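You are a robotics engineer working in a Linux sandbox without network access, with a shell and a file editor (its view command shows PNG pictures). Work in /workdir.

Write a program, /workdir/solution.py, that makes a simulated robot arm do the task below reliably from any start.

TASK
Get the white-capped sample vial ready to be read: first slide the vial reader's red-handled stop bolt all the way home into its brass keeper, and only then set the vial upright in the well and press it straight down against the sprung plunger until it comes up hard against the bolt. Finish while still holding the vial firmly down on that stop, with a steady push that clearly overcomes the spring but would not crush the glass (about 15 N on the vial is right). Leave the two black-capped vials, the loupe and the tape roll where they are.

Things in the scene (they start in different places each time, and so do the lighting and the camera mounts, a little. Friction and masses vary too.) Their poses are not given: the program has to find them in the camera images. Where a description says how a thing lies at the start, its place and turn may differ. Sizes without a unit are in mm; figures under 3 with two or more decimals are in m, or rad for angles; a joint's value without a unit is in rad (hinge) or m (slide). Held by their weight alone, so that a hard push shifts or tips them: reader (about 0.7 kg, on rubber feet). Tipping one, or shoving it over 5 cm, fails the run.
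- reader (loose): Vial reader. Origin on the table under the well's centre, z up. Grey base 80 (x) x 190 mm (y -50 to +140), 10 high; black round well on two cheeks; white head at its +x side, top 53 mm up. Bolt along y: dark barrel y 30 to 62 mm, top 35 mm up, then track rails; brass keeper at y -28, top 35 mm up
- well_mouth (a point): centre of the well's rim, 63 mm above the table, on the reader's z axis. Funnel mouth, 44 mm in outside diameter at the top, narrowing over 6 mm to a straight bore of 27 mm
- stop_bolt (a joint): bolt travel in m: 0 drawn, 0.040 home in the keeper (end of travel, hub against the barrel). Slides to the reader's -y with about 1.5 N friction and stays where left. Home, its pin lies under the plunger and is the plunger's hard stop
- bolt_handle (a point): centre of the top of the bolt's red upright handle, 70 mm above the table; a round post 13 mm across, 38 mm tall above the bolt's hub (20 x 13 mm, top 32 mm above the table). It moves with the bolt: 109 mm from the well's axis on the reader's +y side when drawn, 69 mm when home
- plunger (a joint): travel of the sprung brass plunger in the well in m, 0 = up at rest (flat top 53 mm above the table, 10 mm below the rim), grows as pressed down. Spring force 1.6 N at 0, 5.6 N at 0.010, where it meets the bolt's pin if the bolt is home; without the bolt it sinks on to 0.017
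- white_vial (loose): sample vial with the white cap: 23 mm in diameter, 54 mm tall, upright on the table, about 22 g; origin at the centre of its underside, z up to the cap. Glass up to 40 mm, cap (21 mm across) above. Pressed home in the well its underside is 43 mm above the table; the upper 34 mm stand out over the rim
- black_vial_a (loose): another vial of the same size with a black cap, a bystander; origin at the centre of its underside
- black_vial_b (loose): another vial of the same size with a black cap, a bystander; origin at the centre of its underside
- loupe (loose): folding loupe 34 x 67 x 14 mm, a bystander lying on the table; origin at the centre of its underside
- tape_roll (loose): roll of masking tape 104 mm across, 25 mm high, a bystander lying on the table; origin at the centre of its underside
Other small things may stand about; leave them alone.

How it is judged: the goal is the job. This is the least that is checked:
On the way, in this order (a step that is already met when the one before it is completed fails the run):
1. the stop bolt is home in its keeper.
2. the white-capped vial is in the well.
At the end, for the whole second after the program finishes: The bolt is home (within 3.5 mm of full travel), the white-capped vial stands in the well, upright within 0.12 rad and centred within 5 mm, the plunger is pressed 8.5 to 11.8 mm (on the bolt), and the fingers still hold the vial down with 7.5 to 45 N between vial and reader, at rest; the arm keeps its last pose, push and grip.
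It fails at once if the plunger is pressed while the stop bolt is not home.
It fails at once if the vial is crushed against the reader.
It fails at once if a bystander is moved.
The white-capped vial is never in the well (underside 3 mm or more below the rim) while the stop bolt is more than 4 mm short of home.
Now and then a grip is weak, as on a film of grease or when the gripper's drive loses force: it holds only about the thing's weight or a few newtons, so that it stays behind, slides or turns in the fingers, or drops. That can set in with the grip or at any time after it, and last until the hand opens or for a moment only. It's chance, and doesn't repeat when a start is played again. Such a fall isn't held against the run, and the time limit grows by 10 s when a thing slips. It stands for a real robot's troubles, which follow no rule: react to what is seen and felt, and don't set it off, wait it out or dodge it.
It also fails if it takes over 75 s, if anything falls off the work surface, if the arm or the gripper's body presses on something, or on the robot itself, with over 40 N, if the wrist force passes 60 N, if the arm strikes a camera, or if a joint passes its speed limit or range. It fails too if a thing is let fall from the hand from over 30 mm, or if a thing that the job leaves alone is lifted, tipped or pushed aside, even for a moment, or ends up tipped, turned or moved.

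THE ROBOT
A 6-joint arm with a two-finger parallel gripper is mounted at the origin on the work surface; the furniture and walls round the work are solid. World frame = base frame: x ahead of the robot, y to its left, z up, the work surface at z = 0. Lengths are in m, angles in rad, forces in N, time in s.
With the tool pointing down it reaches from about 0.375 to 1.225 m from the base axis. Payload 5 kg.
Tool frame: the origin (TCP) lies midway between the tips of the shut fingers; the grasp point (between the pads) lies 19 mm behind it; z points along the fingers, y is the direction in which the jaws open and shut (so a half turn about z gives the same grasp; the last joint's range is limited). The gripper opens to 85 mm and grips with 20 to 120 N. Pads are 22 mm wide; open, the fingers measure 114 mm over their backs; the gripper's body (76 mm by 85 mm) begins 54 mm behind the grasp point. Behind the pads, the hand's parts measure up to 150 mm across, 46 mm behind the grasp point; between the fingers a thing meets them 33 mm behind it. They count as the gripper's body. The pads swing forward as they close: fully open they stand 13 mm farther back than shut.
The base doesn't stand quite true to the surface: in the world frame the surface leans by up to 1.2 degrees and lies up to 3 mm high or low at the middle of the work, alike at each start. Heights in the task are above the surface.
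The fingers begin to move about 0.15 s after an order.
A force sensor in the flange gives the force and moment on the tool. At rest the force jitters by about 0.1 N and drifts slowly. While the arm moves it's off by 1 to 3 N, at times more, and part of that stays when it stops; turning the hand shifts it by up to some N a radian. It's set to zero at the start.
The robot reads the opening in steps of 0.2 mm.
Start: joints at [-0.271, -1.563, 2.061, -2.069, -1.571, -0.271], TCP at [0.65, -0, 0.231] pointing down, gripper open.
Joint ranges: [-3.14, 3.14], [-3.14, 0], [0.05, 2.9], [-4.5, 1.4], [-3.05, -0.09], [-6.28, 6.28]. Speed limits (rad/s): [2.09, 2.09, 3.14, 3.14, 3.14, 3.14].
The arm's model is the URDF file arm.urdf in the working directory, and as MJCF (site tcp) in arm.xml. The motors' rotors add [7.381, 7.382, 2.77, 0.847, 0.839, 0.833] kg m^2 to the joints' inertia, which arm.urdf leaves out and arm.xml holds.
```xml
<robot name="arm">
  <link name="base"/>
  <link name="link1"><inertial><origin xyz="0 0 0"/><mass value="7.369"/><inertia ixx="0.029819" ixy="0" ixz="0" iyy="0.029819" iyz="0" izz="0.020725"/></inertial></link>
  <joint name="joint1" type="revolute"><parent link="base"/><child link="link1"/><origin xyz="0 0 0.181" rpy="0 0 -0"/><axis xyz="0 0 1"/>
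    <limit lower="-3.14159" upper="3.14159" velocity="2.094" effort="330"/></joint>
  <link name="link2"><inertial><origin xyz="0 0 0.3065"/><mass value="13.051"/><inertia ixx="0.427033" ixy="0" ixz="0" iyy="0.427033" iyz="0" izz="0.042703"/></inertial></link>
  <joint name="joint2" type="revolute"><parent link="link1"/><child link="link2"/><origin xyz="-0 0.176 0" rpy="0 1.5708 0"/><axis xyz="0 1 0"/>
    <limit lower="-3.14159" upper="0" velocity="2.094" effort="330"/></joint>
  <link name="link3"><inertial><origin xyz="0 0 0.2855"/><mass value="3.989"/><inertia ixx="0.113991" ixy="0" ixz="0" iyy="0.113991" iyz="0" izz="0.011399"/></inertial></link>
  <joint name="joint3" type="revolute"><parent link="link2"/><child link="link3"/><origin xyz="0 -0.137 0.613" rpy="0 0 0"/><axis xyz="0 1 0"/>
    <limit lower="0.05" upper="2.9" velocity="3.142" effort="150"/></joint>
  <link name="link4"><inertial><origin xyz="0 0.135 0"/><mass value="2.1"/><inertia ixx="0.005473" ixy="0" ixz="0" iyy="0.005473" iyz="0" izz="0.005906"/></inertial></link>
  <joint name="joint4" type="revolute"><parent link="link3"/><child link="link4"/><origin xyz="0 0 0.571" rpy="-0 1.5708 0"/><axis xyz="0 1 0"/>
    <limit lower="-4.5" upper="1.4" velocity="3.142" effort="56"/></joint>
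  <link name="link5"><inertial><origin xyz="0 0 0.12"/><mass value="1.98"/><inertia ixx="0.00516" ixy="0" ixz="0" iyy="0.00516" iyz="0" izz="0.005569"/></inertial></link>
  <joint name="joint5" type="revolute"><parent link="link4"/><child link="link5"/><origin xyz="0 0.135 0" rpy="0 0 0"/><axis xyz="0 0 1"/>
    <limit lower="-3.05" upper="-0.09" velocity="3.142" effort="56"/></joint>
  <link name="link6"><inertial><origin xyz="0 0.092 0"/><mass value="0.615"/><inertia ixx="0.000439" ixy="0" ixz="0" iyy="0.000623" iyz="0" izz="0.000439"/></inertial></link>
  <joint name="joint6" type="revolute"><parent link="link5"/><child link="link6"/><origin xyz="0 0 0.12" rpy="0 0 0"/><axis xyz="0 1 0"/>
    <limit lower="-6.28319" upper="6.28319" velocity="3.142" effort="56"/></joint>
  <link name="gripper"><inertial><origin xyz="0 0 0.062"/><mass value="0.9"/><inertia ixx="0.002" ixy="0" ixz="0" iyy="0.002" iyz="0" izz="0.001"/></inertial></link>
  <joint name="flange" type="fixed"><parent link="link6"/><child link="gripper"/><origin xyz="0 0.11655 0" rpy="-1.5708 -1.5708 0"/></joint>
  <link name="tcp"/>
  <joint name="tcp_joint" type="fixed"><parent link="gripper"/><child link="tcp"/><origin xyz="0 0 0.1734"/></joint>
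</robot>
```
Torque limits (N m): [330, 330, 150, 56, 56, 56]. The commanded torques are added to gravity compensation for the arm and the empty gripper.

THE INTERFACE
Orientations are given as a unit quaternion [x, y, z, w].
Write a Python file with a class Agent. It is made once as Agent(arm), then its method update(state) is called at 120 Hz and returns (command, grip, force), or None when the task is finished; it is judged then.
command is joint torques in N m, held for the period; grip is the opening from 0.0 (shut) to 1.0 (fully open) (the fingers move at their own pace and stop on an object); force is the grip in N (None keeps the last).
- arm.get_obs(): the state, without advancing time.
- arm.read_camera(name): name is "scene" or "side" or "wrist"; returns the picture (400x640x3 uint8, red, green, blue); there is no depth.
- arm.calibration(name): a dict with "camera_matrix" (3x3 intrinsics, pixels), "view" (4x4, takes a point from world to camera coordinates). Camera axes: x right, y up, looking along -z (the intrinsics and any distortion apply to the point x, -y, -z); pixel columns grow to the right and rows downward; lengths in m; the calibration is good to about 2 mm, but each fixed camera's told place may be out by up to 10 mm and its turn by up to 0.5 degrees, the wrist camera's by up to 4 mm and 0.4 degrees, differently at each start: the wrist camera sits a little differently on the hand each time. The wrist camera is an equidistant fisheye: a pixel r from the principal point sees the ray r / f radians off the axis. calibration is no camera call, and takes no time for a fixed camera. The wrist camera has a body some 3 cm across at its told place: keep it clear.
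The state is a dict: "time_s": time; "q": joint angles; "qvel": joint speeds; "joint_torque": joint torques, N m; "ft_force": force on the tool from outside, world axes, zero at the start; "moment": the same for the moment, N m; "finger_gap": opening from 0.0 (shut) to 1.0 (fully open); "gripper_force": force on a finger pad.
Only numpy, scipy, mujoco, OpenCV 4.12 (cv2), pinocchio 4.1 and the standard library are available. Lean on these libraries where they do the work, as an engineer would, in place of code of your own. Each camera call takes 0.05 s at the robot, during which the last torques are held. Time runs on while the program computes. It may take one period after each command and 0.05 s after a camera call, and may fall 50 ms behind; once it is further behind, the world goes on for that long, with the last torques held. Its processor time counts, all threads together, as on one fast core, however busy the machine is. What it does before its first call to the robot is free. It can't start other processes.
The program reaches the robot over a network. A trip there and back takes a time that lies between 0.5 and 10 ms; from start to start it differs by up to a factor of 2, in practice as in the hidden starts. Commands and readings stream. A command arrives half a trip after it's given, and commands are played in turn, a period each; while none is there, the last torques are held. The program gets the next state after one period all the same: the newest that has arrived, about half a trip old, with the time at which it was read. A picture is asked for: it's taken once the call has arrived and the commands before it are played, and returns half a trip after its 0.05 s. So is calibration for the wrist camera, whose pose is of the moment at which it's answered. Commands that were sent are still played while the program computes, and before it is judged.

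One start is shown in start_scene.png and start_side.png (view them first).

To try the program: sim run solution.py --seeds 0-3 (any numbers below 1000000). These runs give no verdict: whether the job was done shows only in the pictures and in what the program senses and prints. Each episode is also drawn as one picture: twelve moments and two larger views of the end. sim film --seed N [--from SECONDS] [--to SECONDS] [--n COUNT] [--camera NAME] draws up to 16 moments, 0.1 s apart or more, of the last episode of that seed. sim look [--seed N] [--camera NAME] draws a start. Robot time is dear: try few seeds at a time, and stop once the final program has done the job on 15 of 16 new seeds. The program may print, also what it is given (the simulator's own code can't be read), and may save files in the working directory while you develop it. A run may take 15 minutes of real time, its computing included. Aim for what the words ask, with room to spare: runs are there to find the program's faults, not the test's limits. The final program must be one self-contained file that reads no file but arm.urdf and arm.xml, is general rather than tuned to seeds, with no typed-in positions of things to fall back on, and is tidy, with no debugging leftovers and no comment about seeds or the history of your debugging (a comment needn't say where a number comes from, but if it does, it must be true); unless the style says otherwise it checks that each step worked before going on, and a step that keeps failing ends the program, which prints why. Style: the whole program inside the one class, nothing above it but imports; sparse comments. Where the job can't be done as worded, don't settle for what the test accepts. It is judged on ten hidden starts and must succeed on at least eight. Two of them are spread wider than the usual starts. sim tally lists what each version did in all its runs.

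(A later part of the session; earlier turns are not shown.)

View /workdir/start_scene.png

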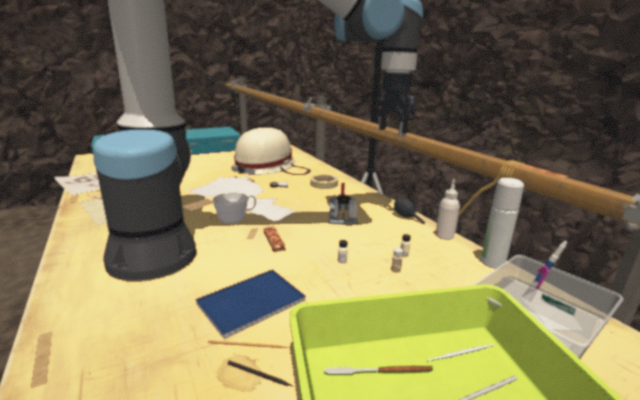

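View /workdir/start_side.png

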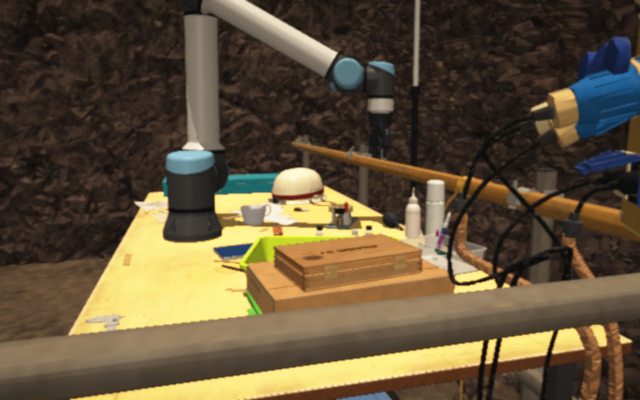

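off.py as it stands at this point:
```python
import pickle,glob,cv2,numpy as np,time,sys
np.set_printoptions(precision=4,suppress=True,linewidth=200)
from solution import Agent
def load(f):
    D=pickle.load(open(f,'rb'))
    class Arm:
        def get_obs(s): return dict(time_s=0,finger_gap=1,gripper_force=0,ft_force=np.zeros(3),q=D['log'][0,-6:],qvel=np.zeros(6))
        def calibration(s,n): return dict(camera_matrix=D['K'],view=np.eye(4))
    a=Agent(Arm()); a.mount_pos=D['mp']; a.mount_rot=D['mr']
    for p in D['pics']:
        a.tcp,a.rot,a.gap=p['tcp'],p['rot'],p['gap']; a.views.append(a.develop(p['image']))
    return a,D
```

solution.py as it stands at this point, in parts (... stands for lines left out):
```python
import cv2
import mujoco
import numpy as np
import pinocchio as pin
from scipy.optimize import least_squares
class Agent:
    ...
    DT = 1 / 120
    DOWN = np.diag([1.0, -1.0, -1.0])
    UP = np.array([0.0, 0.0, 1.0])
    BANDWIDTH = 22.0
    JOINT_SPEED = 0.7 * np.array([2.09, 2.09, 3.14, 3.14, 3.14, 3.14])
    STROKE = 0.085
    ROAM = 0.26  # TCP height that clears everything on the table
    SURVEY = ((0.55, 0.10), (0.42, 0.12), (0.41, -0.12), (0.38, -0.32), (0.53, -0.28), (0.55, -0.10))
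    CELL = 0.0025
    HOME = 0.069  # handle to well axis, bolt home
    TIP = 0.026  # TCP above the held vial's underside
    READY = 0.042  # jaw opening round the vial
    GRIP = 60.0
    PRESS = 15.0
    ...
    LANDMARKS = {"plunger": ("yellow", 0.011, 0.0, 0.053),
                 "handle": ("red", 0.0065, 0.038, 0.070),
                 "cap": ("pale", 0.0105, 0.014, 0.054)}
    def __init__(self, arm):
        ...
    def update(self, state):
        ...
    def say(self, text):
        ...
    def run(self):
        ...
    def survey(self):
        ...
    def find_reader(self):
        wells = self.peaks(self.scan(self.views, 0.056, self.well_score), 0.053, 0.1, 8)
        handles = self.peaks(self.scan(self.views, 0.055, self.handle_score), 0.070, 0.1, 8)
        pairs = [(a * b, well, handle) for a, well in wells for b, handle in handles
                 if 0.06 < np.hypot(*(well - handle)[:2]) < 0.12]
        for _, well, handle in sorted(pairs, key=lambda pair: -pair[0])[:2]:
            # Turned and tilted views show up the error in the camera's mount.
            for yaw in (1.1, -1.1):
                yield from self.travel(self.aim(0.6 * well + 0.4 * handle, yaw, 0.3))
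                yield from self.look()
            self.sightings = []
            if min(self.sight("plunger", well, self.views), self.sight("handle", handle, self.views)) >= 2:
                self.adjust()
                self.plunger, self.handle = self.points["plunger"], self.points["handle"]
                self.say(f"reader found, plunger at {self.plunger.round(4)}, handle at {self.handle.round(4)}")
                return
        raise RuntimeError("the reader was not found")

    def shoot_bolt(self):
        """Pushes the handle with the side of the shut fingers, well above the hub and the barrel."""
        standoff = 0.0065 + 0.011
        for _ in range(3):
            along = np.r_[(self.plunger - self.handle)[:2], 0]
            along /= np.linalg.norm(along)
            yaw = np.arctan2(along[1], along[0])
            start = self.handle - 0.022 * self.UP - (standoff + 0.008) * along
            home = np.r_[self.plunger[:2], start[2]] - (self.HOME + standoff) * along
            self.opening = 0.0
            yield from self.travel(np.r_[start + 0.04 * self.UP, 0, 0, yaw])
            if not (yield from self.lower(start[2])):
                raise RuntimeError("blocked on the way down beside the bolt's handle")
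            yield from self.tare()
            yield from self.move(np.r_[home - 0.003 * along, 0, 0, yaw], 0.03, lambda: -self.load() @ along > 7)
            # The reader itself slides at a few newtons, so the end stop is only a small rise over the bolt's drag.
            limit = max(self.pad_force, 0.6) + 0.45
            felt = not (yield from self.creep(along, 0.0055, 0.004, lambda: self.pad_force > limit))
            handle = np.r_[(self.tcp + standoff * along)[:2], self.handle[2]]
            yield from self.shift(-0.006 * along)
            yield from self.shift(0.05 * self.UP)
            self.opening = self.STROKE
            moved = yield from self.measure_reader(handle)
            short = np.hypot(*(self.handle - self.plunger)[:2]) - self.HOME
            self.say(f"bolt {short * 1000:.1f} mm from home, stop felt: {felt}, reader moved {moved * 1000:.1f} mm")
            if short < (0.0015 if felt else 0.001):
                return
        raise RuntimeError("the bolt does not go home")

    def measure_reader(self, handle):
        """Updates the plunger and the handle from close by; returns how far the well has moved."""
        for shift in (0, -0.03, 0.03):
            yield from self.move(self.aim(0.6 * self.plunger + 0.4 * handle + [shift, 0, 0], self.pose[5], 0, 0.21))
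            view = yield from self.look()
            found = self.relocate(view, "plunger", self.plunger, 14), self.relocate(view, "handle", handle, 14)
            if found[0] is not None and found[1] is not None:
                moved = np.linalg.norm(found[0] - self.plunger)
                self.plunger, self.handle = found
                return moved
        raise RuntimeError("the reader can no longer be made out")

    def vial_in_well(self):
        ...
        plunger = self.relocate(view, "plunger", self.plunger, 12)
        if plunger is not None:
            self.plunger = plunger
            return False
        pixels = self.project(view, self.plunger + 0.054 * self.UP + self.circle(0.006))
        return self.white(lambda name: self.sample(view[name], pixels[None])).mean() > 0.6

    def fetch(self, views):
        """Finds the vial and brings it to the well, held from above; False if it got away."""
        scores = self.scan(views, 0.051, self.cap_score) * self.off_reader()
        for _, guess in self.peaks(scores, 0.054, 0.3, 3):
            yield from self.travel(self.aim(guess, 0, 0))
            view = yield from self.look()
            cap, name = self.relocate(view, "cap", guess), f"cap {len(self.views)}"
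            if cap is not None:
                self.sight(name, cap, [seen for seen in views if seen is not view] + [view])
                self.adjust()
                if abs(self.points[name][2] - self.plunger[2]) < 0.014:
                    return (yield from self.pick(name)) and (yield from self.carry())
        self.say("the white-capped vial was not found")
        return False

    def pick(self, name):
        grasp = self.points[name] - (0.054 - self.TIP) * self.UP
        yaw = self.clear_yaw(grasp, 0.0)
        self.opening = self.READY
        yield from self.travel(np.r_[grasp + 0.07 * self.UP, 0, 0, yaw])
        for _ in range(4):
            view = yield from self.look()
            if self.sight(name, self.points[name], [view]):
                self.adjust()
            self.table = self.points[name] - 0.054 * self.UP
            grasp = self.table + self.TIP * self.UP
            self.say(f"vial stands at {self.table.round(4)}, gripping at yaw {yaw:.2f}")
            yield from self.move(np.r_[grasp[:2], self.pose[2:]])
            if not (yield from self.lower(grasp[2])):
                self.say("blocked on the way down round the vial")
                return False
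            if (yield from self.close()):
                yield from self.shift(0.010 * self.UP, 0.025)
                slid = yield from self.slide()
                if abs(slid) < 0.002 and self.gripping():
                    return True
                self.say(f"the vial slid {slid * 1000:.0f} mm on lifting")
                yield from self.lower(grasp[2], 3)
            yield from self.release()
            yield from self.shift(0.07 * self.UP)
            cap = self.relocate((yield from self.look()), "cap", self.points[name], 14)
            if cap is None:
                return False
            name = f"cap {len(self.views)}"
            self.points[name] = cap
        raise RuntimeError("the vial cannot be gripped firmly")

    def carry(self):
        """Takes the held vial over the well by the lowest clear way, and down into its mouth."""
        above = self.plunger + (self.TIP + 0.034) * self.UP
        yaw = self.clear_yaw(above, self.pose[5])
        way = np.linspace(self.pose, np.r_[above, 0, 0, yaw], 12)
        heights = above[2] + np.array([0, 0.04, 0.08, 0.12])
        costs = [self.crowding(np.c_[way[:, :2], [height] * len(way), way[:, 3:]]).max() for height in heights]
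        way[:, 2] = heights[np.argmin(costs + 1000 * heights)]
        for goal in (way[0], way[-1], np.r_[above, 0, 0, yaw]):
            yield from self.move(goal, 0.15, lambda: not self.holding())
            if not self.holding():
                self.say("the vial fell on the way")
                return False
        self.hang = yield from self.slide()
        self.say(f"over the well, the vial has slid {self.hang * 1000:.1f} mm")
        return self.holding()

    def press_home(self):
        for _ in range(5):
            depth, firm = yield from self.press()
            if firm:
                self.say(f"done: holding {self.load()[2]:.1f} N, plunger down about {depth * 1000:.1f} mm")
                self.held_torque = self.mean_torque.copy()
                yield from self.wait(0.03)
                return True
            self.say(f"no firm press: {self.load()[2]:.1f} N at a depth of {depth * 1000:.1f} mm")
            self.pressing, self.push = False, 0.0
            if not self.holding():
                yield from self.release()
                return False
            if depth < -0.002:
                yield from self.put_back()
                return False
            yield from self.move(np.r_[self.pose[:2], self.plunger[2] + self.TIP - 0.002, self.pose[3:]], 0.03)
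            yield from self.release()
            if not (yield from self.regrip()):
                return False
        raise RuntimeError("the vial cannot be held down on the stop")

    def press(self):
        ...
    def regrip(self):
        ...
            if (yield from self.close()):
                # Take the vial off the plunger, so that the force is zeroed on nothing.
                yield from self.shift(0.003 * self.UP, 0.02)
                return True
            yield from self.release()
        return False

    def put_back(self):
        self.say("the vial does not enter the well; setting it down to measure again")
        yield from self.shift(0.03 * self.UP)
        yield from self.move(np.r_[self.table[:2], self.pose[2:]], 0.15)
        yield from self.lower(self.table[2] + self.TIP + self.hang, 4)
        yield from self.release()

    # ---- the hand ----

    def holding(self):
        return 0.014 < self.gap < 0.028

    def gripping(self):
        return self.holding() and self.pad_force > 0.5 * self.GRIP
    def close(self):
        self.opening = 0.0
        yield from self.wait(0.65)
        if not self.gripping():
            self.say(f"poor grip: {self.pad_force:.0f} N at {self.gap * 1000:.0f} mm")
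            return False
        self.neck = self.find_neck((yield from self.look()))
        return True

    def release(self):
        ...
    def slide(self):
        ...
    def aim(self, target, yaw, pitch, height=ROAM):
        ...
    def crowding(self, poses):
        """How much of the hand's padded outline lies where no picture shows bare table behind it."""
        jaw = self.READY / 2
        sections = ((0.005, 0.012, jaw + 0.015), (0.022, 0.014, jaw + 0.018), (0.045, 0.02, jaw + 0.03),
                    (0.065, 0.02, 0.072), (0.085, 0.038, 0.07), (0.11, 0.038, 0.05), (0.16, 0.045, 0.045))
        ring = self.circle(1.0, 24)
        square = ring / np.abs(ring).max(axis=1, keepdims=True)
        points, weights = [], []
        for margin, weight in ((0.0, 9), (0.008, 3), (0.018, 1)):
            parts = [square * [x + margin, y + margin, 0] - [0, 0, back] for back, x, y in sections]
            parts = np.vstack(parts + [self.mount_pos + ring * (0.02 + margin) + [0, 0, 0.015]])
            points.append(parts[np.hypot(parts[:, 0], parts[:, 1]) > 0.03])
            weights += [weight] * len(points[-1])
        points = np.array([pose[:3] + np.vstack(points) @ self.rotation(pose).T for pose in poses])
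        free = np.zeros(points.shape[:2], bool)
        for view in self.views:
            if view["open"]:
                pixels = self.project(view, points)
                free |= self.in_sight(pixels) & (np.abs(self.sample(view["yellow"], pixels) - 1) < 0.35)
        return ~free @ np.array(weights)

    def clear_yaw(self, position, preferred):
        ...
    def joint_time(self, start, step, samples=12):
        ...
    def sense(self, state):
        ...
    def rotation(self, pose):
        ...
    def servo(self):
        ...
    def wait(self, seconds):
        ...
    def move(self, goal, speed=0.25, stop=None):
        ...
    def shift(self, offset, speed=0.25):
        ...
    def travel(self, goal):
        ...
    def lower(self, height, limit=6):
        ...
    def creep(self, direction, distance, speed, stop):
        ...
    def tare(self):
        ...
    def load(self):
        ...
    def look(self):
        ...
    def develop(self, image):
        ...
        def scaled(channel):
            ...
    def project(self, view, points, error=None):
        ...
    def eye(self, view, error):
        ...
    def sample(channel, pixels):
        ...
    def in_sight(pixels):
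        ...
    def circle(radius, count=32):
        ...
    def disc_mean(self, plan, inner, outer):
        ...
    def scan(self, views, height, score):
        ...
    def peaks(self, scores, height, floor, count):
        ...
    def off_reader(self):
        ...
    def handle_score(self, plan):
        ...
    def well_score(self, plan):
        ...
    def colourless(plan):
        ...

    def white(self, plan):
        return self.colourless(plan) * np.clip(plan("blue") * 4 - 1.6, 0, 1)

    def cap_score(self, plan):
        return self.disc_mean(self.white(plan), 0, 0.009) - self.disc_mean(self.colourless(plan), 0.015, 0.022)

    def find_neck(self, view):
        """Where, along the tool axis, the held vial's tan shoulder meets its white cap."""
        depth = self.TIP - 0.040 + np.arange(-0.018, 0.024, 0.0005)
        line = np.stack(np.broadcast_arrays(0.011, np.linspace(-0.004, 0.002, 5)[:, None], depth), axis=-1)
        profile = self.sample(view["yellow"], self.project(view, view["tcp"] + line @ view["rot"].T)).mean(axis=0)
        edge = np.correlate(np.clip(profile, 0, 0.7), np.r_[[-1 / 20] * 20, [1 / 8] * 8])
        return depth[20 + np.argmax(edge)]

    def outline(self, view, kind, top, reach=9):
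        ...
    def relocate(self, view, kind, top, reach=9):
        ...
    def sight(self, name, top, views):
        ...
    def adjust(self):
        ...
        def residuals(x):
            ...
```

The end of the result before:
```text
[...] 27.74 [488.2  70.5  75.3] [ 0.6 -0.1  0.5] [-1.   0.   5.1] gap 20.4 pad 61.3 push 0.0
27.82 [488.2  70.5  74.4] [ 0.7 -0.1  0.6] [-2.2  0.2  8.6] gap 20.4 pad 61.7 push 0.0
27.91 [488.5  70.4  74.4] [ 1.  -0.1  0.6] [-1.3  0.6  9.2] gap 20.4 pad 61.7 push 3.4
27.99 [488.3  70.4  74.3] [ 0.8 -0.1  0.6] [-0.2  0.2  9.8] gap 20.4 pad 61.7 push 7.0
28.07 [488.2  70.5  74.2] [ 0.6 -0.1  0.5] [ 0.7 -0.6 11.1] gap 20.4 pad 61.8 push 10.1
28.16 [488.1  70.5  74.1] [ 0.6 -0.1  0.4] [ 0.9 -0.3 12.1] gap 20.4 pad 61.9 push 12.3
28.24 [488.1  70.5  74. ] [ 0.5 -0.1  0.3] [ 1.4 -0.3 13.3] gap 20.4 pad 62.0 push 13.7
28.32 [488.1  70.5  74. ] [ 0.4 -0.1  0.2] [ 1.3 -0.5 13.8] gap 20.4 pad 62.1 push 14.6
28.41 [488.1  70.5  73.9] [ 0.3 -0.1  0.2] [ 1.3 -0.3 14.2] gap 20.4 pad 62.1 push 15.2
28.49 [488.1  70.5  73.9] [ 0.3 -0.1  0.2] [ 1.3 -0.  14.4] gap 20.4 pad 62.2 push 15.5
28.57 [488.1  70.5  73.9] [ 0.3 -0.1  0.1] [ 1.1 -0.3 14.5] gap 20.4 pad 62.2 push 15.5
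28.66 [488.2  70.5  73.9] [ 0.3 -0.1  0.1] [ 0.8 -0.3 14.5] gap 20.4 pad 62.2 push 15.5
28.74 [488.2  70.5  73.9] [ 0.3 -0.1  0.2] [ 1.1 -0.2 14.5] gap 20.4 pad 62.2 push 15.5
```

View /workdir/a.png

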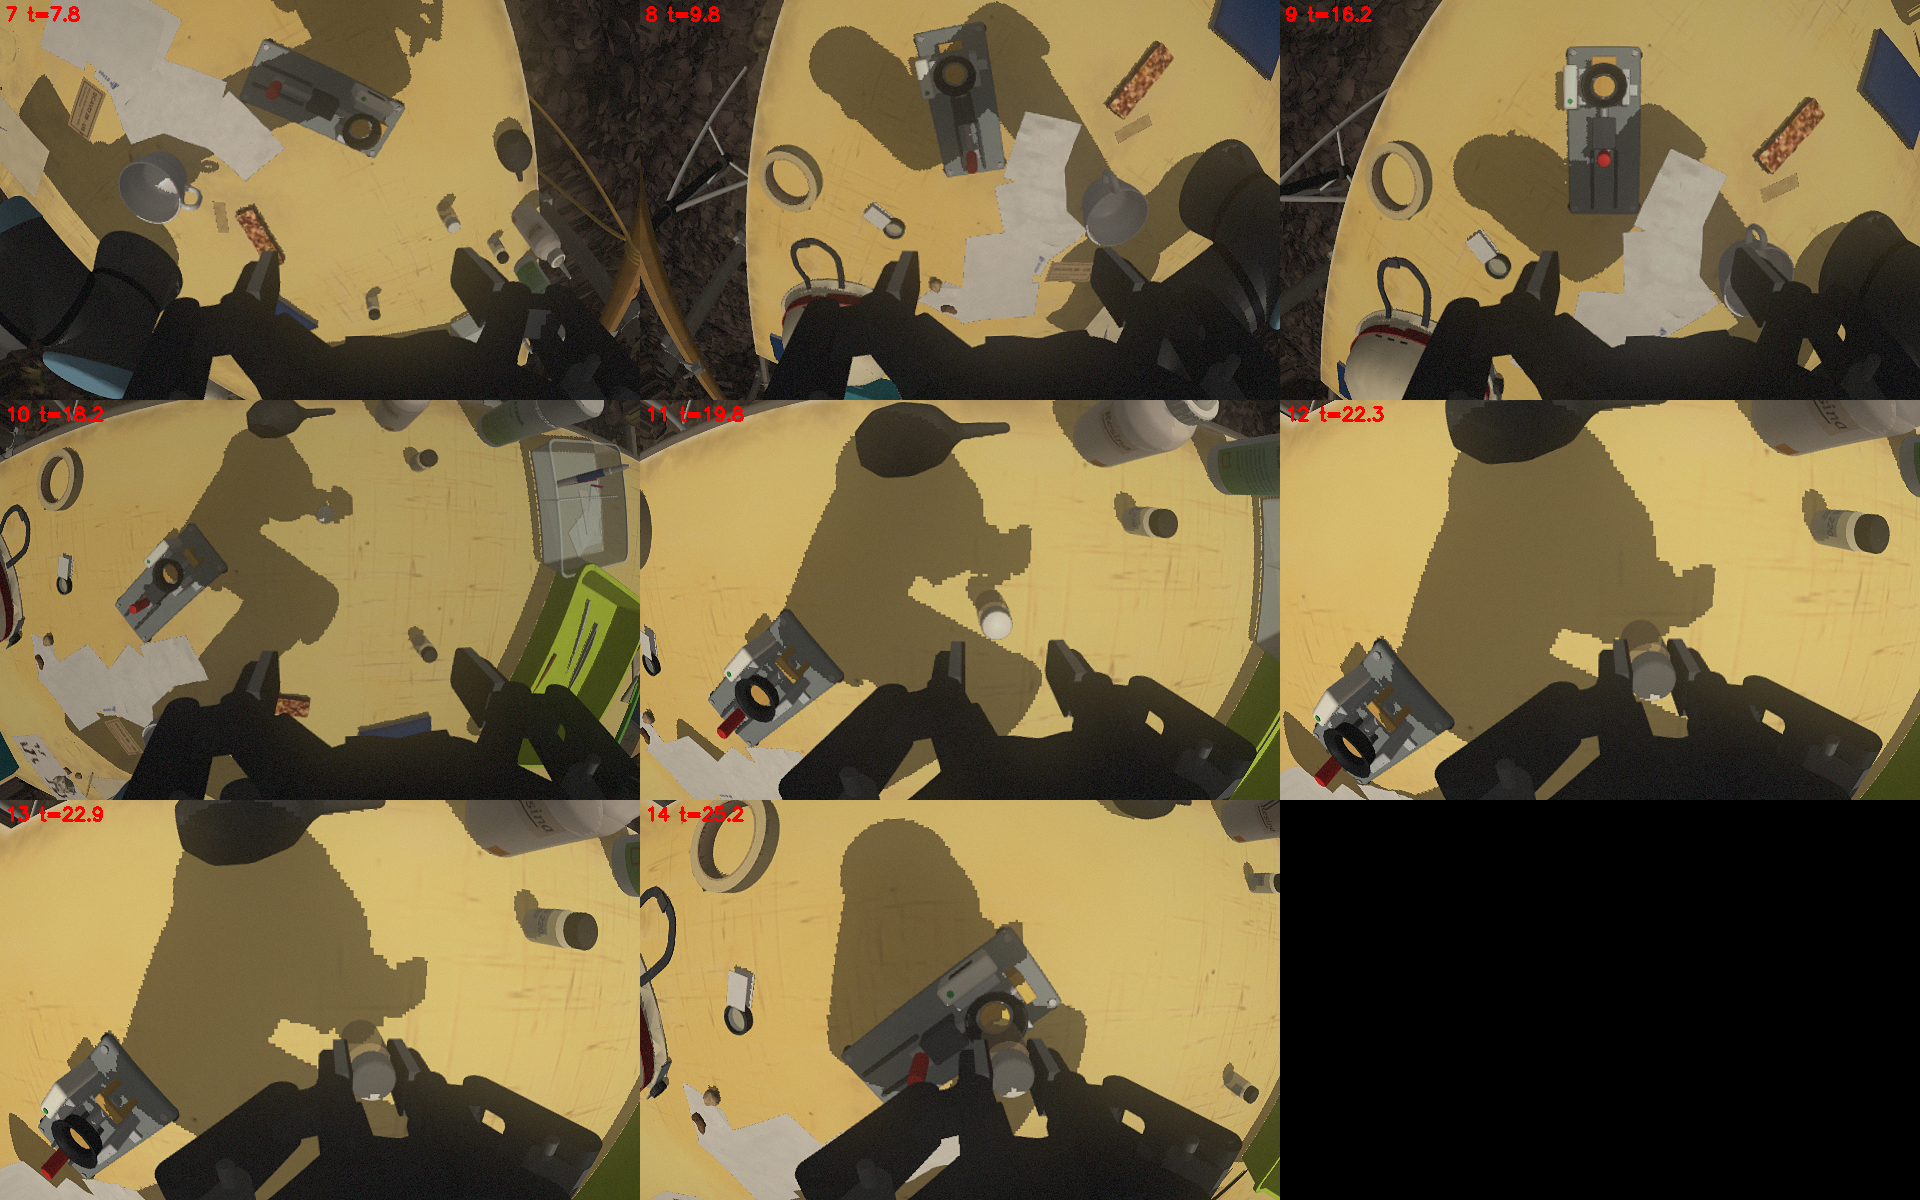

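```bash
cd /workdir; python - <<'E'
s=open('solution.py').read()
s=s.replace('''        free = np.zeros(points.shape[:2], bool)
''','''        free = points[..., 2] > self.ROAM - 0.035
''')
s=s.replace('''        for goal in (way[0], way[-1], np.r_[above, 0, 0, yaw]):
            yield from self.move(goal, 0.15, lambda: not self.holding())
''','''        if not (yield from self.move(way[0], stop=lambda: not self.gripping())):
            self.say("the grip went weak on the way up")
            yield from self.put_back()
            return False
        for goal in (way[-1], np.r_[above, 0, 0, yaw]):
            yield from self.move(goal, stop=lambda: not self.holding())
''')
s=s.replace('''            if depth < -0.002:
                yield from self.put_back()''','''            if depth < -0.002:
                yield from self.shift(0.03 * self.UP)
                yield from self.move(np.r_[self.table[:2], self.pose[2:]])
                yield from self.put_back()''')
a=s.index('    def put_back'); b=s.index('    # ---- the hand')
s=s[:a]+'''    def put_back(self):
        """Sets the vial down where it stood, however far it has slid out of the fingers."""
        yield from self.move(np.r_[self.pose[:2], min(self.pose[2], self.table[2] + 0.05), self.pose[3:]])
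        if self.holding():
            yield from self.lower(self.table[2] + self.TIP, 4)
        yield from self.release()

'''+s[b:]
s=s.replace('''            yield from self.travel(np.r_[start + 0.04 * self.UP, 0, 0, yaw])
''','''            yield from self.travel(np.r_[start + 0.04 * self.UP, 0, 0, yaw])
''')
s=s.replace('''                self.adjust()
                self.plunger, self.handle = self.points["plunger"], self.points["handle"]
''','''                self.adjust()
                well, handle = self.points["plunger"], self.points["handle"]
                yaw = np.arctan2(*(well - handle)[1::-1])
                yield from self.travel(self.aim(0.5 * (well + handle), yaw, 0, 0.13))
                view = yield from self.look()
                self.sight("plunger", well, [view])
                self.sight("handle", handle, [view])
                self.adjust()
                self.plunger, self.handle = self.points["plunger"], self.points["handle"]
''')
s=s.replace('''            self.opening = 0.0
            yield from self.travel(np.r_[start + 0.04 * self.UP, 0, 0, yaw])
''','''            self.opening = 0.0
            yield from self.move(np.r_[start + 0.04 * self.UP, 0, 0, yaw], 0.1)
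''')
s=s.replace("self.pose[5], 0, 0.21))","self.pose[5], 0, 0.15))")
open('solution.py','w').write(s)
E
cat > drop.py <<'E'
exec(open('/workdir/dev.py').read())
Dev=Agent
class Agent(Dev):
    dropped=None
    def tamper(s,r):
        if s.dropped is None and s.table is not None and s.holding() and s.tcp[2]>0.1 and np.linalg.norm(s.tcp[:2]-s.table[:2])>0.045:
            s.dropped=s.time; print('FORCED DROP',s.tcp)
        if s.dropped and s.time-s.dropped<0.25: return r[0],0.34,r[2]
        return r
    def fetch(s,views):
        if not s.dropped: return (yield from super().fetch(views))
        P=s.peaks(s.scan(views,.017,s.cap_score)*s.off_reader(),.012,.2,4); print(P, s.peaks(s.scan(views,.051,s.cap_score)*s.off_reader(),.012,.2,3))
        yield from s.travel(s.aim(P[0][1],0,0)); yield from s.look()
        yield from s.move(s.aim(P[0][1],0,0,.16)); yield from s.look()
        raise RuntimeError('end of test')
E
sim run drop.py --seeds 7,12,13 2>&1 | cut -c1-400
```

```text
seed 7: ran (41.65 s, 0.22 s of it while the program computed)
  peaks (forces smoothed over 0.04 s; joint_speed as a share of its limit): {'wrist_N': 5.65, 'joint_speed': 0.7}
  printed:
       ba [ 0.721   1.36    0.5011  3.033  -0.5706  2.102  -0.2483] p0.1 p0.1 p0.1 p0.1 h0.2 h0.1 h0.1 h0.1
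       ba [-0.1389  1.9326  0.3192  4.8967 -2.1857  2.099  -0.5736] p0.1 p0.1 p0.0 p0.0 h0.2 h0.1 h0.2 h0.2 p0.0 h0.1
     11.8 s  reader found, plunger at [0.4116 0.1191 0.0557], handle at [0.4408 0.221  0.0741]
     17.1 s  bolt 0.4 mm from home, stop felt: True, reader moved 0.2 mm
       ba [-0.0956  1.9338  0.273   4.7191 -2.2275  2.2579 -0.5196] p0.0 p0.1 p0.0 p0.0 h0.2 h0.1 h0.2 h0.2 p0.0 h0.1 c0.0 c0.1 c0.1
       crowd 5 182   ba [-0.5372  2.1827  0.0233  5.9877 -3.4126  2.0881 -0.0029] p0.1 p0.1 p0.2 p0.1 h0.2 h0.1 h0.1 h0.1 p0.1 h0.1 c0.2 c0.2 c0.1 c0.2
     23.3 s  vial stands at [ 0.5361 -0.3516 -0.0021], gripping at yaw 1.83
       neck -0.0190 gap 0.0207 pad 59
       neck -0.0190 gap 0.0207 pad 59
       crowd 49 215   crowd 0 49   crowd 0 74   crowd 0 14   crowd 0 0FORCED DROP [ 0.5245 -0.3079  0.1157]
     28.4 s  the vial fell on the way
    [(np.float32(0.6940301), array([ 0.4375, -0.18  ,  0.012 ])), (np.float32(0.54968524), array([ 0.4675, -0.185 ,  0.012 ])), (np.float32(0.43282795), array([0.3225, 0.0675, 0.012 ])), (np.float32(0.42261004), array([0.3975, 0.3025, 0.012 ]))] [(np.float32(0.43583286), array([0.405 , 0.2875, 0.012 ])), (np.float32(0.29973537), array([0.365 , 0.2725, 0.012 ])), (np.float32(0.29777408), array([0.3
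     40.3 s  giving up: end of test
    /workdir/data/r1799214894_68654.pkl
seed 12: ran (38.65 s, 0.22 s of it while the program computed)
  peaks (forces smoothed over 0.04 s; joint_speed as a share of its limit): {'wrist_N': 5.98, 'joint_speed': 0.7}
  printed:
       ba [-0.9811 -0.1122  2.0347  1.5593  4.0041 -1.5013  0.3617] p0.0 p0.1 p0.0 p0.1 p0.1 h0.3 h0.1 h0.2 h0.2 h0.3 h0.1
       ba [-0.946   0.2728  2.1926  1.3058  3.0525 -1.7213 -0.0349] p0.0 p0.1 p0.1 p0.1 p0.0 h0.3 h0.1 h0.2 h0.2 h0.3 h0.2 p0.1 h0.0
     11.9 s  reader found, plunger at [0.4624 0.0083 0.0538], handle at [0.5219 0.0954 0.072 ]
     17.2 s  bolt 0.0 mm from home, stop felt: True, reader moved 0.0 mm
       ba [-0.9434  0.3152  2.2028  1.2687  2.9759 -2.0032 -0.0932] p0.0 p0.1 p0.1 p0.1 p0.0 h0.2 h0.1 h0.2 h0.2 h0.4 h0.2 p0.1 h0.0 c0.1 c0.1 c0.1 c0.1 c0.1
       crowd 0 4   ba [-1.6482  0.5285  1.922   3.8233  2.1187 -2.325   0.6723] p0.2 p0.2 p0.2 p0.2 p0.1 h0.2 h0.1 h0.1 h0.2 h0.3 h0.3 p0.1 h0.2 c0.2 c0.1 c0.1 c0.2 c0.1 c0.3
     22.2 s  vial stands at [ 0.5368 -0.2429 -0.0013], gripping at yaw 0.00
       neck -0.0190 gap 0.0207 pad 59
       neck -0.0190 gap 0.0207 pad 59
       crowd 1 39   crowd 0 1   crowd 0 1   crowd 0 0   crowd 0 0FORCED DROP [ 0.5237 -0.1985  0.1139]
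     27.0 s  the vial fell on the way
    [(np.float32(0.76210785), array([ 0.4875, -0.065 ,  0.012 ])), (np.float32(0.7475942), array([ 0.4725, -0.0925,  0.012 ])), (np.float32(0.4520042), array([0.38 , 0.085, 0.012])), (np.float32(0.43166867), array([0.325 , 0.0675, 0.012 ]))] [(np.float32(0.34595117), array([0.43  , 0.3225, 0.012 ])), (np.float32(0.3314451), array([0.385 , 0.0875, 0.012 ])), (np.float32(0.32070383), array([ 0.255 ,
     37.3 s  giving up: end of test
    /workdir/data/r1799214894_68649.pkl
seed 13: ran (38.1 s, 0.23 s of it while the program computed)
  peaks (forces smoothed over 0.04 s; joint_speed as a share of its limit): {'wrist_N': 6.58, 'joint_speed': 0.68}
  printed:
       ba [ 0.1632 -0.9844  0.9652 -0.8894 -3.9319 -2.1352  0.8143] p0.3 p0.2 p0.1 p0.1 p0.1 p0.1 p0.1 h0.1 h0.0 h0.0 h0.1 h0.0 h0.1 h0.1 h0.2
       ba [ 0.7819 -1.1038  1.04   -2.4598 -3.7524 -2.1123  1.0825] p0.3 p0.2 p0.1 p0.0 p0.1 p0.1 p0.0 h0.1 h0.1 h0.0 h0.1 h0.0 h0.1 h0.1 h0.2 p0.1 h0.0
     11.6 s  reader found, plunger at [ 0.5688 -0.0727  0.0516], handle at [0.5891 0.0336 0.0701]
     17.0 s  bolt 0.0 mm from home, stop felt: True, reader moved 0.0 mm
       ba [ 0.777  -1.0986  1.0482 -2.4462 -3.7644 -2.1382  1.0762] p0.3 p0.2 p0.1 p0.0 p0.1 p0.1 p0.0 h0.1 h0.1 h0.0 h0.1 h0.0 h0.1 h0.1 h0.2 p0.1 h0.0 c0.1 c0.0 c0.0
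       crowd 0 0   ba [ 0.4882 -1.0964  0.9581 -1.4016 -3.8685 -2.1386  1.4028] p0.3 p0.2 p0.1 p0.0 p0.1 p0.0 p0.0 h0.1 h0.1 h0.0 h0.1 h0.0 h0.1 h0.2 h0.2 p0.1 h0.1 c0.2 c0.1 c0.0 c0.1
     21.7 s  vial stands at [ 0.4217 -0.1955  0.0009], gripping at yaw 0.00
       neck -0.0180 gap 0.0207 pad 59
       neck -0.0185 gap 0.0207 pad 59
       crowd 0 1   crowd 0 0   crowd 0 0   crowd 0 0   crowd 0 0FORCED DROP [ 0.4571 -0.166   0.1116]
     26.4 s  the vial fell on the way
    [(np.float32(0.80193275), array([ 0.475 , -0.2875,  0.012 ])), (np.float32(0.60963917), array([ 0.505, -0.295,  0.012])), (np.float32(0.48427683), array([0.4875, 0.3025, 0.012 ])), (np.float32(0.4184957), array([0.38 , 0.085, 0.012]))] [(np.float32(0.42506126), array([0.485, 0.29 , 0.012])), (np.float32(0.34436998), array([ 0.475 , -0.2875,  0.012 ])), (np.float32(0.3082907), array([0.385 , 0.
     36.8 s  giving up: end of test
    /workdir/data/r1799214898_68651.pkl
seed 7 drawn, picture: /workdir/pics/film_14_7.png
seed 12 drawn, picture: /workdir/pics/film_14_12.png
seed 13 drawn, picture: /workdir/pics/film_14_13.png
3 run
```

```bash
cd /workdir; python - <<'E'
import pickle,glob,cv2,numpy as np
rows=[]
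for f in sorted(glob.glob('data/*.pkl'))[-3:]:
    P=pickle.load(open(f,'rb'))['pics']
    z=lambda i: cv2.resize(P[i]['image'][52:172,264:384,::-1],(400,400),interpolation=cv2.INTER_CUBIC)
    rows.append(np.hstack([P[-2]['image'][...,::-1],z(-2),z(-1)]))
cv2.imwrite('a.png',np.vstack(rows))
E
```

View /workdir/a.png

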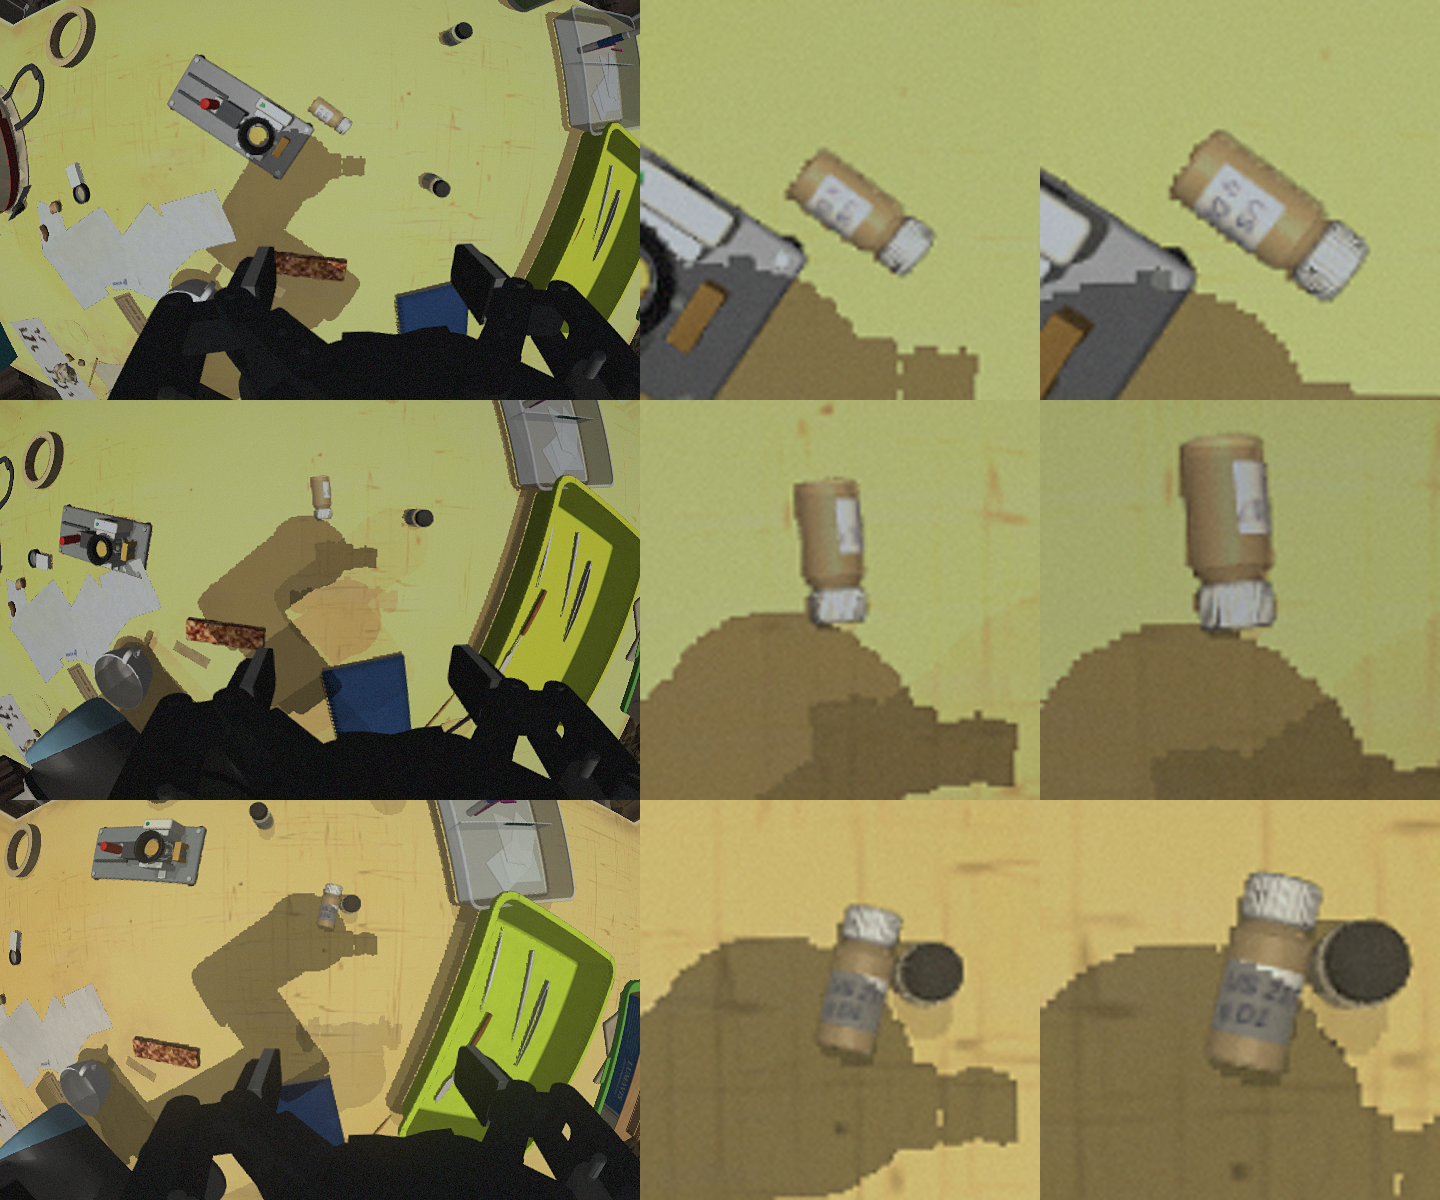

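```bash
cd /workdir; python - <<'E'
s=open('solution.py').read()
a=s.index('    def fetch(self'); b=s.index('    def pick(self')
s=s[:a]+'''    def fetch(self, views):
        """Finds the vial and brings it to the well, held from above; False if it got away."""
        fallen = self.table is not None
        guesses = [peak for height in ((0.051, 0.017) if fallen else (0.051,))
                   for peak in self.peaks(self.scan(views, height, self.cap_score) * self.off_reader(), 0.054, 0.3, 3)]
        for _, guess in sorted(guesses, key=lambda peak: -peak[0])[:3]:
            yield from self.travel(self.aim(guess, 0, 0))
            view = yield from self.look()
            cap, name = self.relocate(view, "cap", guess), f"cap {len(self.views)}"
            if cap is not None:
                self.sight(name, cap, [seen for seen in views if seen is not view] + [view])
                self.adjust()
                if abs(self.points[name][2] - self.plunger[2]) < 0.014:
                    return (yield from self.pick(name)) and (yield from self.carry())
                self.sightings = [sighting for sighting in self.sightings if sighting[0] != name]
            lying = self.find_lying(view, guess) if fallen else None
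            if lying is not None:
                return (yield from self.stand_in_well(view, *lying)) and (yield from self.regrip())
        self.say("the white-capped vial was not found")
        return False

'''+s[b:]
s=s.replace('''    def put_back(self):''','''    def stand_in_well(self, view, foot, heading):
        """Grips a toppled vial at a slant, turns it upright and leaves it standing on the plunger."""
        self.say(f"the vial lies at {foot.round(4)}, heading {heading:.2f}")
        turn = pin.rpy.rpyToMatrix(0, 0, heading)
        grasp = foot + turn @ [self.TIP, 0, -0.002]
        pads = np.array([[[x, y, 0] for x in (-0.008, 0, 0.008, 0.016)] for y in (-0.028, -0.019, 0.019, 0.028)])
        if self.bare(view, grasp + pads @ turn.T).mean() < 0.9:
            raise RuntimeError("the fallen vial lies too close to something else to be gripped")
        slants = [np.r_[grasp, 0, pitch, heading] for pitch in (0.6, 0.45)]
        slant = slants[np.argmin(self.crowding(slants))]
        self.opening = 0.036
        yield from self.travel(slant + [0, 0, 0.06, 0, 0, 0])
        if not ((yield from self.lower(grasp[2])) and (yield from self.close())):
            yield from self.release()
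            return False
        foot_in_hand = self.rot.T @ (foot - self.tcp)
        places = []
        for side in (-1, 1):
            place = np.r_[0, 0, 0, 0, slant[4] - np.pi / 2, np.arctan2(*self.plunger[1::-1]) + side * np.pi / 2]
            place[:3] = self.plunger - self.rotation(place) @ foot_in_hand
            places.append(place)
        place = places[np.argmin(self.crowding(places))]
        yield from self.travel(place + [0, 0, 0.016, 0, 0, 0])
        yield from self.tare()
        self.pressing = True
        yield from self.creep(-self.UP, 0.017, 0.012, lambda: self.load()[2] > 4)
        self.pressing = False
        if not self.holding():
            return False
        if self.tcp[2] > place[2] + 0.004:
            raise RuntimeError("the righted vial does not enter the well")
        yield from self.release()
        yield from self.shift(0.06 * self.UP - 0.02 * self.rot[:, 2])
        return True

    def put_back(self):''')
s=s.replace('''                pixels = self.project(view, points)
                free |= self.in_sight(pixels) & (np.abs(self.sample(view["yellow"], pixels) - 1) < 0.35)
''','''                free |= self.bare(view, points)
''')
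s=s.replace('''    def find_neck(self''','''    def bare(self, view, points):
        pixels = self.project(view, points)
        return self.in_sight(pixels) & (np.abs(self.sample(view["yellow"], pixels) - 1) < 0.35)

    def find_lying(self, view, near):
        """Fits a vial on its side, seen from above; returns the centre of its underside and its heading, or None."""
        ends = np.array([self.table, self.plunger - 0.053 * self.UP])
        level = 0.0115 + np.average(ends[:, 2], weights=1 / (0.01 + np.hypot(*(ends - near)[:, :2].T)))

        def patch(along, across):
            return [(x / 1000, y / 1000) for x in along for y in across]

        # In mm from the middle of the cap, x towards its top.
        cap = patch((-4.5, 0, 4.5), (-8, -4, 0, 4, 8))
        around = patch((10,), (-6, 0, 6)) + patch((-4, 0, 4), (-13.5, 13.5)) + patch((-12,), (-6, -3, 0, 3, 6))
        inside = patch(range(-44, -12, 5), (-9.5, 9.5)) + patch((-45,), (-6, -2, 2, 6))
        outside = patch(range(-44, -12, 5), (-13.5, 13.5)) + patch((-49,), (-6, -2, 2, 6))

        def rate(poses):
            def plan(shape):
                xy = (poses[:, :1] + 1j * poses[:, 1:2]) + np.exp(1j * poses[:, 2:]) * (np.array(shape) @ [1, 1j])
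                pixels = self.project(view, np.dstack([xy.real, xy.imag, np.full(xy.shape, level)]))
                return lambda name: self.sample(view[name], pixels)

            a, b = plan(inside), plan(outside)
            edges = sum(gain * np.abs(a(name) - b(name)) for name, gain in (("light", 3), ("yellow", 2), ("red", 10)))
            return self.white(plan(cap)).mean(1) - self.white(plan(around)).mean(1) + np.clip(edges, 0, 1).mean(1)

        close = np.hypot(*np.moveaxis((self.grid - near)[..., :2], -1, 0)) < 0.05
        spots = self.peaks(self.scan([view], level, self.cap_score) * close, 0, 0.15, 3)
        coarse = np.mgrid[-0.004:0.004:5j, -0.004:0.004:5j, -np.pi:np.pi:37j].reshape(3, -1).T
        fine = np.mgrid[-0.0015:0.0015:7j, -0.0015:0.0015:7j, -0.12:0.12:13j].reshape(3, -1).T
        if not spots:
            return None
        poses = np.vstack([spot + coarse for _, spot in spots])
        poses = poses[np.argmax(rate(poses))] + fine
        scores = rate(poses)
        x, y, heading = poses[scores > scores.max() - 0.03].mean(axis=0)
        self.dbg=scores.max()
        if scores.max() < 1.25:
            return None
        return np.array([x - 0.047 * np.cos(heading), y - 0.047 * np.sin(heading), level]), heading

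    def find_neck(self''')
open('solution.py','w').write(s)
E
cat > t2.py <<'E'
from off import *
out=[]
for f in sorted(glob.glob('data/*.pkl'))[-3:]:
    a,D=load(f); a.plunger=D['plunger']; a.handle=D['handle']; a.mount_error=D['err']; a.table=np.r_[.5,-.25,0]
    P=a.peaks(a.scan(a.views[-8:-2],.017,a.cap_score)*a.off_reader(),.054,.2,4)
    for vi in (-2,-3,-6):
        v=a.views[vi]; t=time.time(); a.dbg=0; r=a.find_lying(v,P[0][1]); print(vi,r,a.dbg,time.time()-t, a.relocate(v,'cap',P[0][1]))
        if vi==-2 and r:
            c,h=r; R=np.array([[np.cos(h),-np.sin(h),0],[np.sin(h),np.cos(h),0],[0,0,1]])
            px=a.project(v,c+np.array([[0,-.0115,0],[.054,-.0115,0],[.054,.0115,0],[0,.0115,0],[.047,0,0]])@R.T)
            im=cv2.resize(D['pics'][vi]['image'][52:172,264:384,::-1],None,fx=4,fy=4,interpolation=cv2.INTER_CUBIC)
            cv2.polylines(im,[((px-[264,52]+.5)*4).astype(np.int32)],True,(0,0,255)); out.append(im)
    for sc,p in P[2:]:
        a.dbg=0; a.find_lying(a.views[-7],p); print('  false',p,a.dbg)
cv2.imwrite('a.png',np.hstack(out))
E
python t2.py
```

View /workdir/a.png

```text
-2 (array([ 0.499 , -0.053 ,  0.0121]), np.float64(-2.2055318011775347)) 1.9580295 0.024430036544799805 None
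-3 (array([ 0.4986, -0.0543,  0.0121]), np.float64(-2.2211502498148503)) 1.9362949 0.021205425262451172 None
-6 (array([ 0.4993, -0.0528,  0.0121]), np.float64(-2.213664869697892)) 1.9629934 0.021015167236328125 [ 0.4848 -0.0676  0.054 ]
  false [0.38  0.085 0.054] 0.878779
  false [0.325  0.0675 0.054 ] 1.1504056
-2 (array([ 0.4852, -0.1756,  0.0122]), np.float64(-3.031177375449184)) 1.9435127 0.016760587692260742 None
-3 (array([ 0.4823, -0.1755,  0.0122]), np.float64(-3.0209727718686215)) 1.7791263 0.017287492752075195 None
-6 (array([ 0.4844, -0.1747,  0.0122]), np.float64(-3.010393061723694)) 1.9097269 0.0170743465423584 None
  false [0.3225 0.0675 0.054 ] 1.134341
  false [0.3975 0.3025 0.054 ] 1.4017377
-2 (array([ 0.4579, -0.2858,  0.0112]), np.float64(-0.22376369443020244)) 1.7714751 0.016505002975463867 None
-3 (array([ 0.456 , -0.2878,  0.0112]), np.float64(-0.1799874706539787)) 1.5328579 0.01717233657836914 None
-6 (array([ 0.4578, -0.2882,  0.0112]), np.float64(-0.17998747065397866)) 1.7057183 0.016639232635498047 None
  false [0.4875 0.3025 0.054 ] 1.1979551
  false [0.38  0.085 0.054] 0.8322004
```

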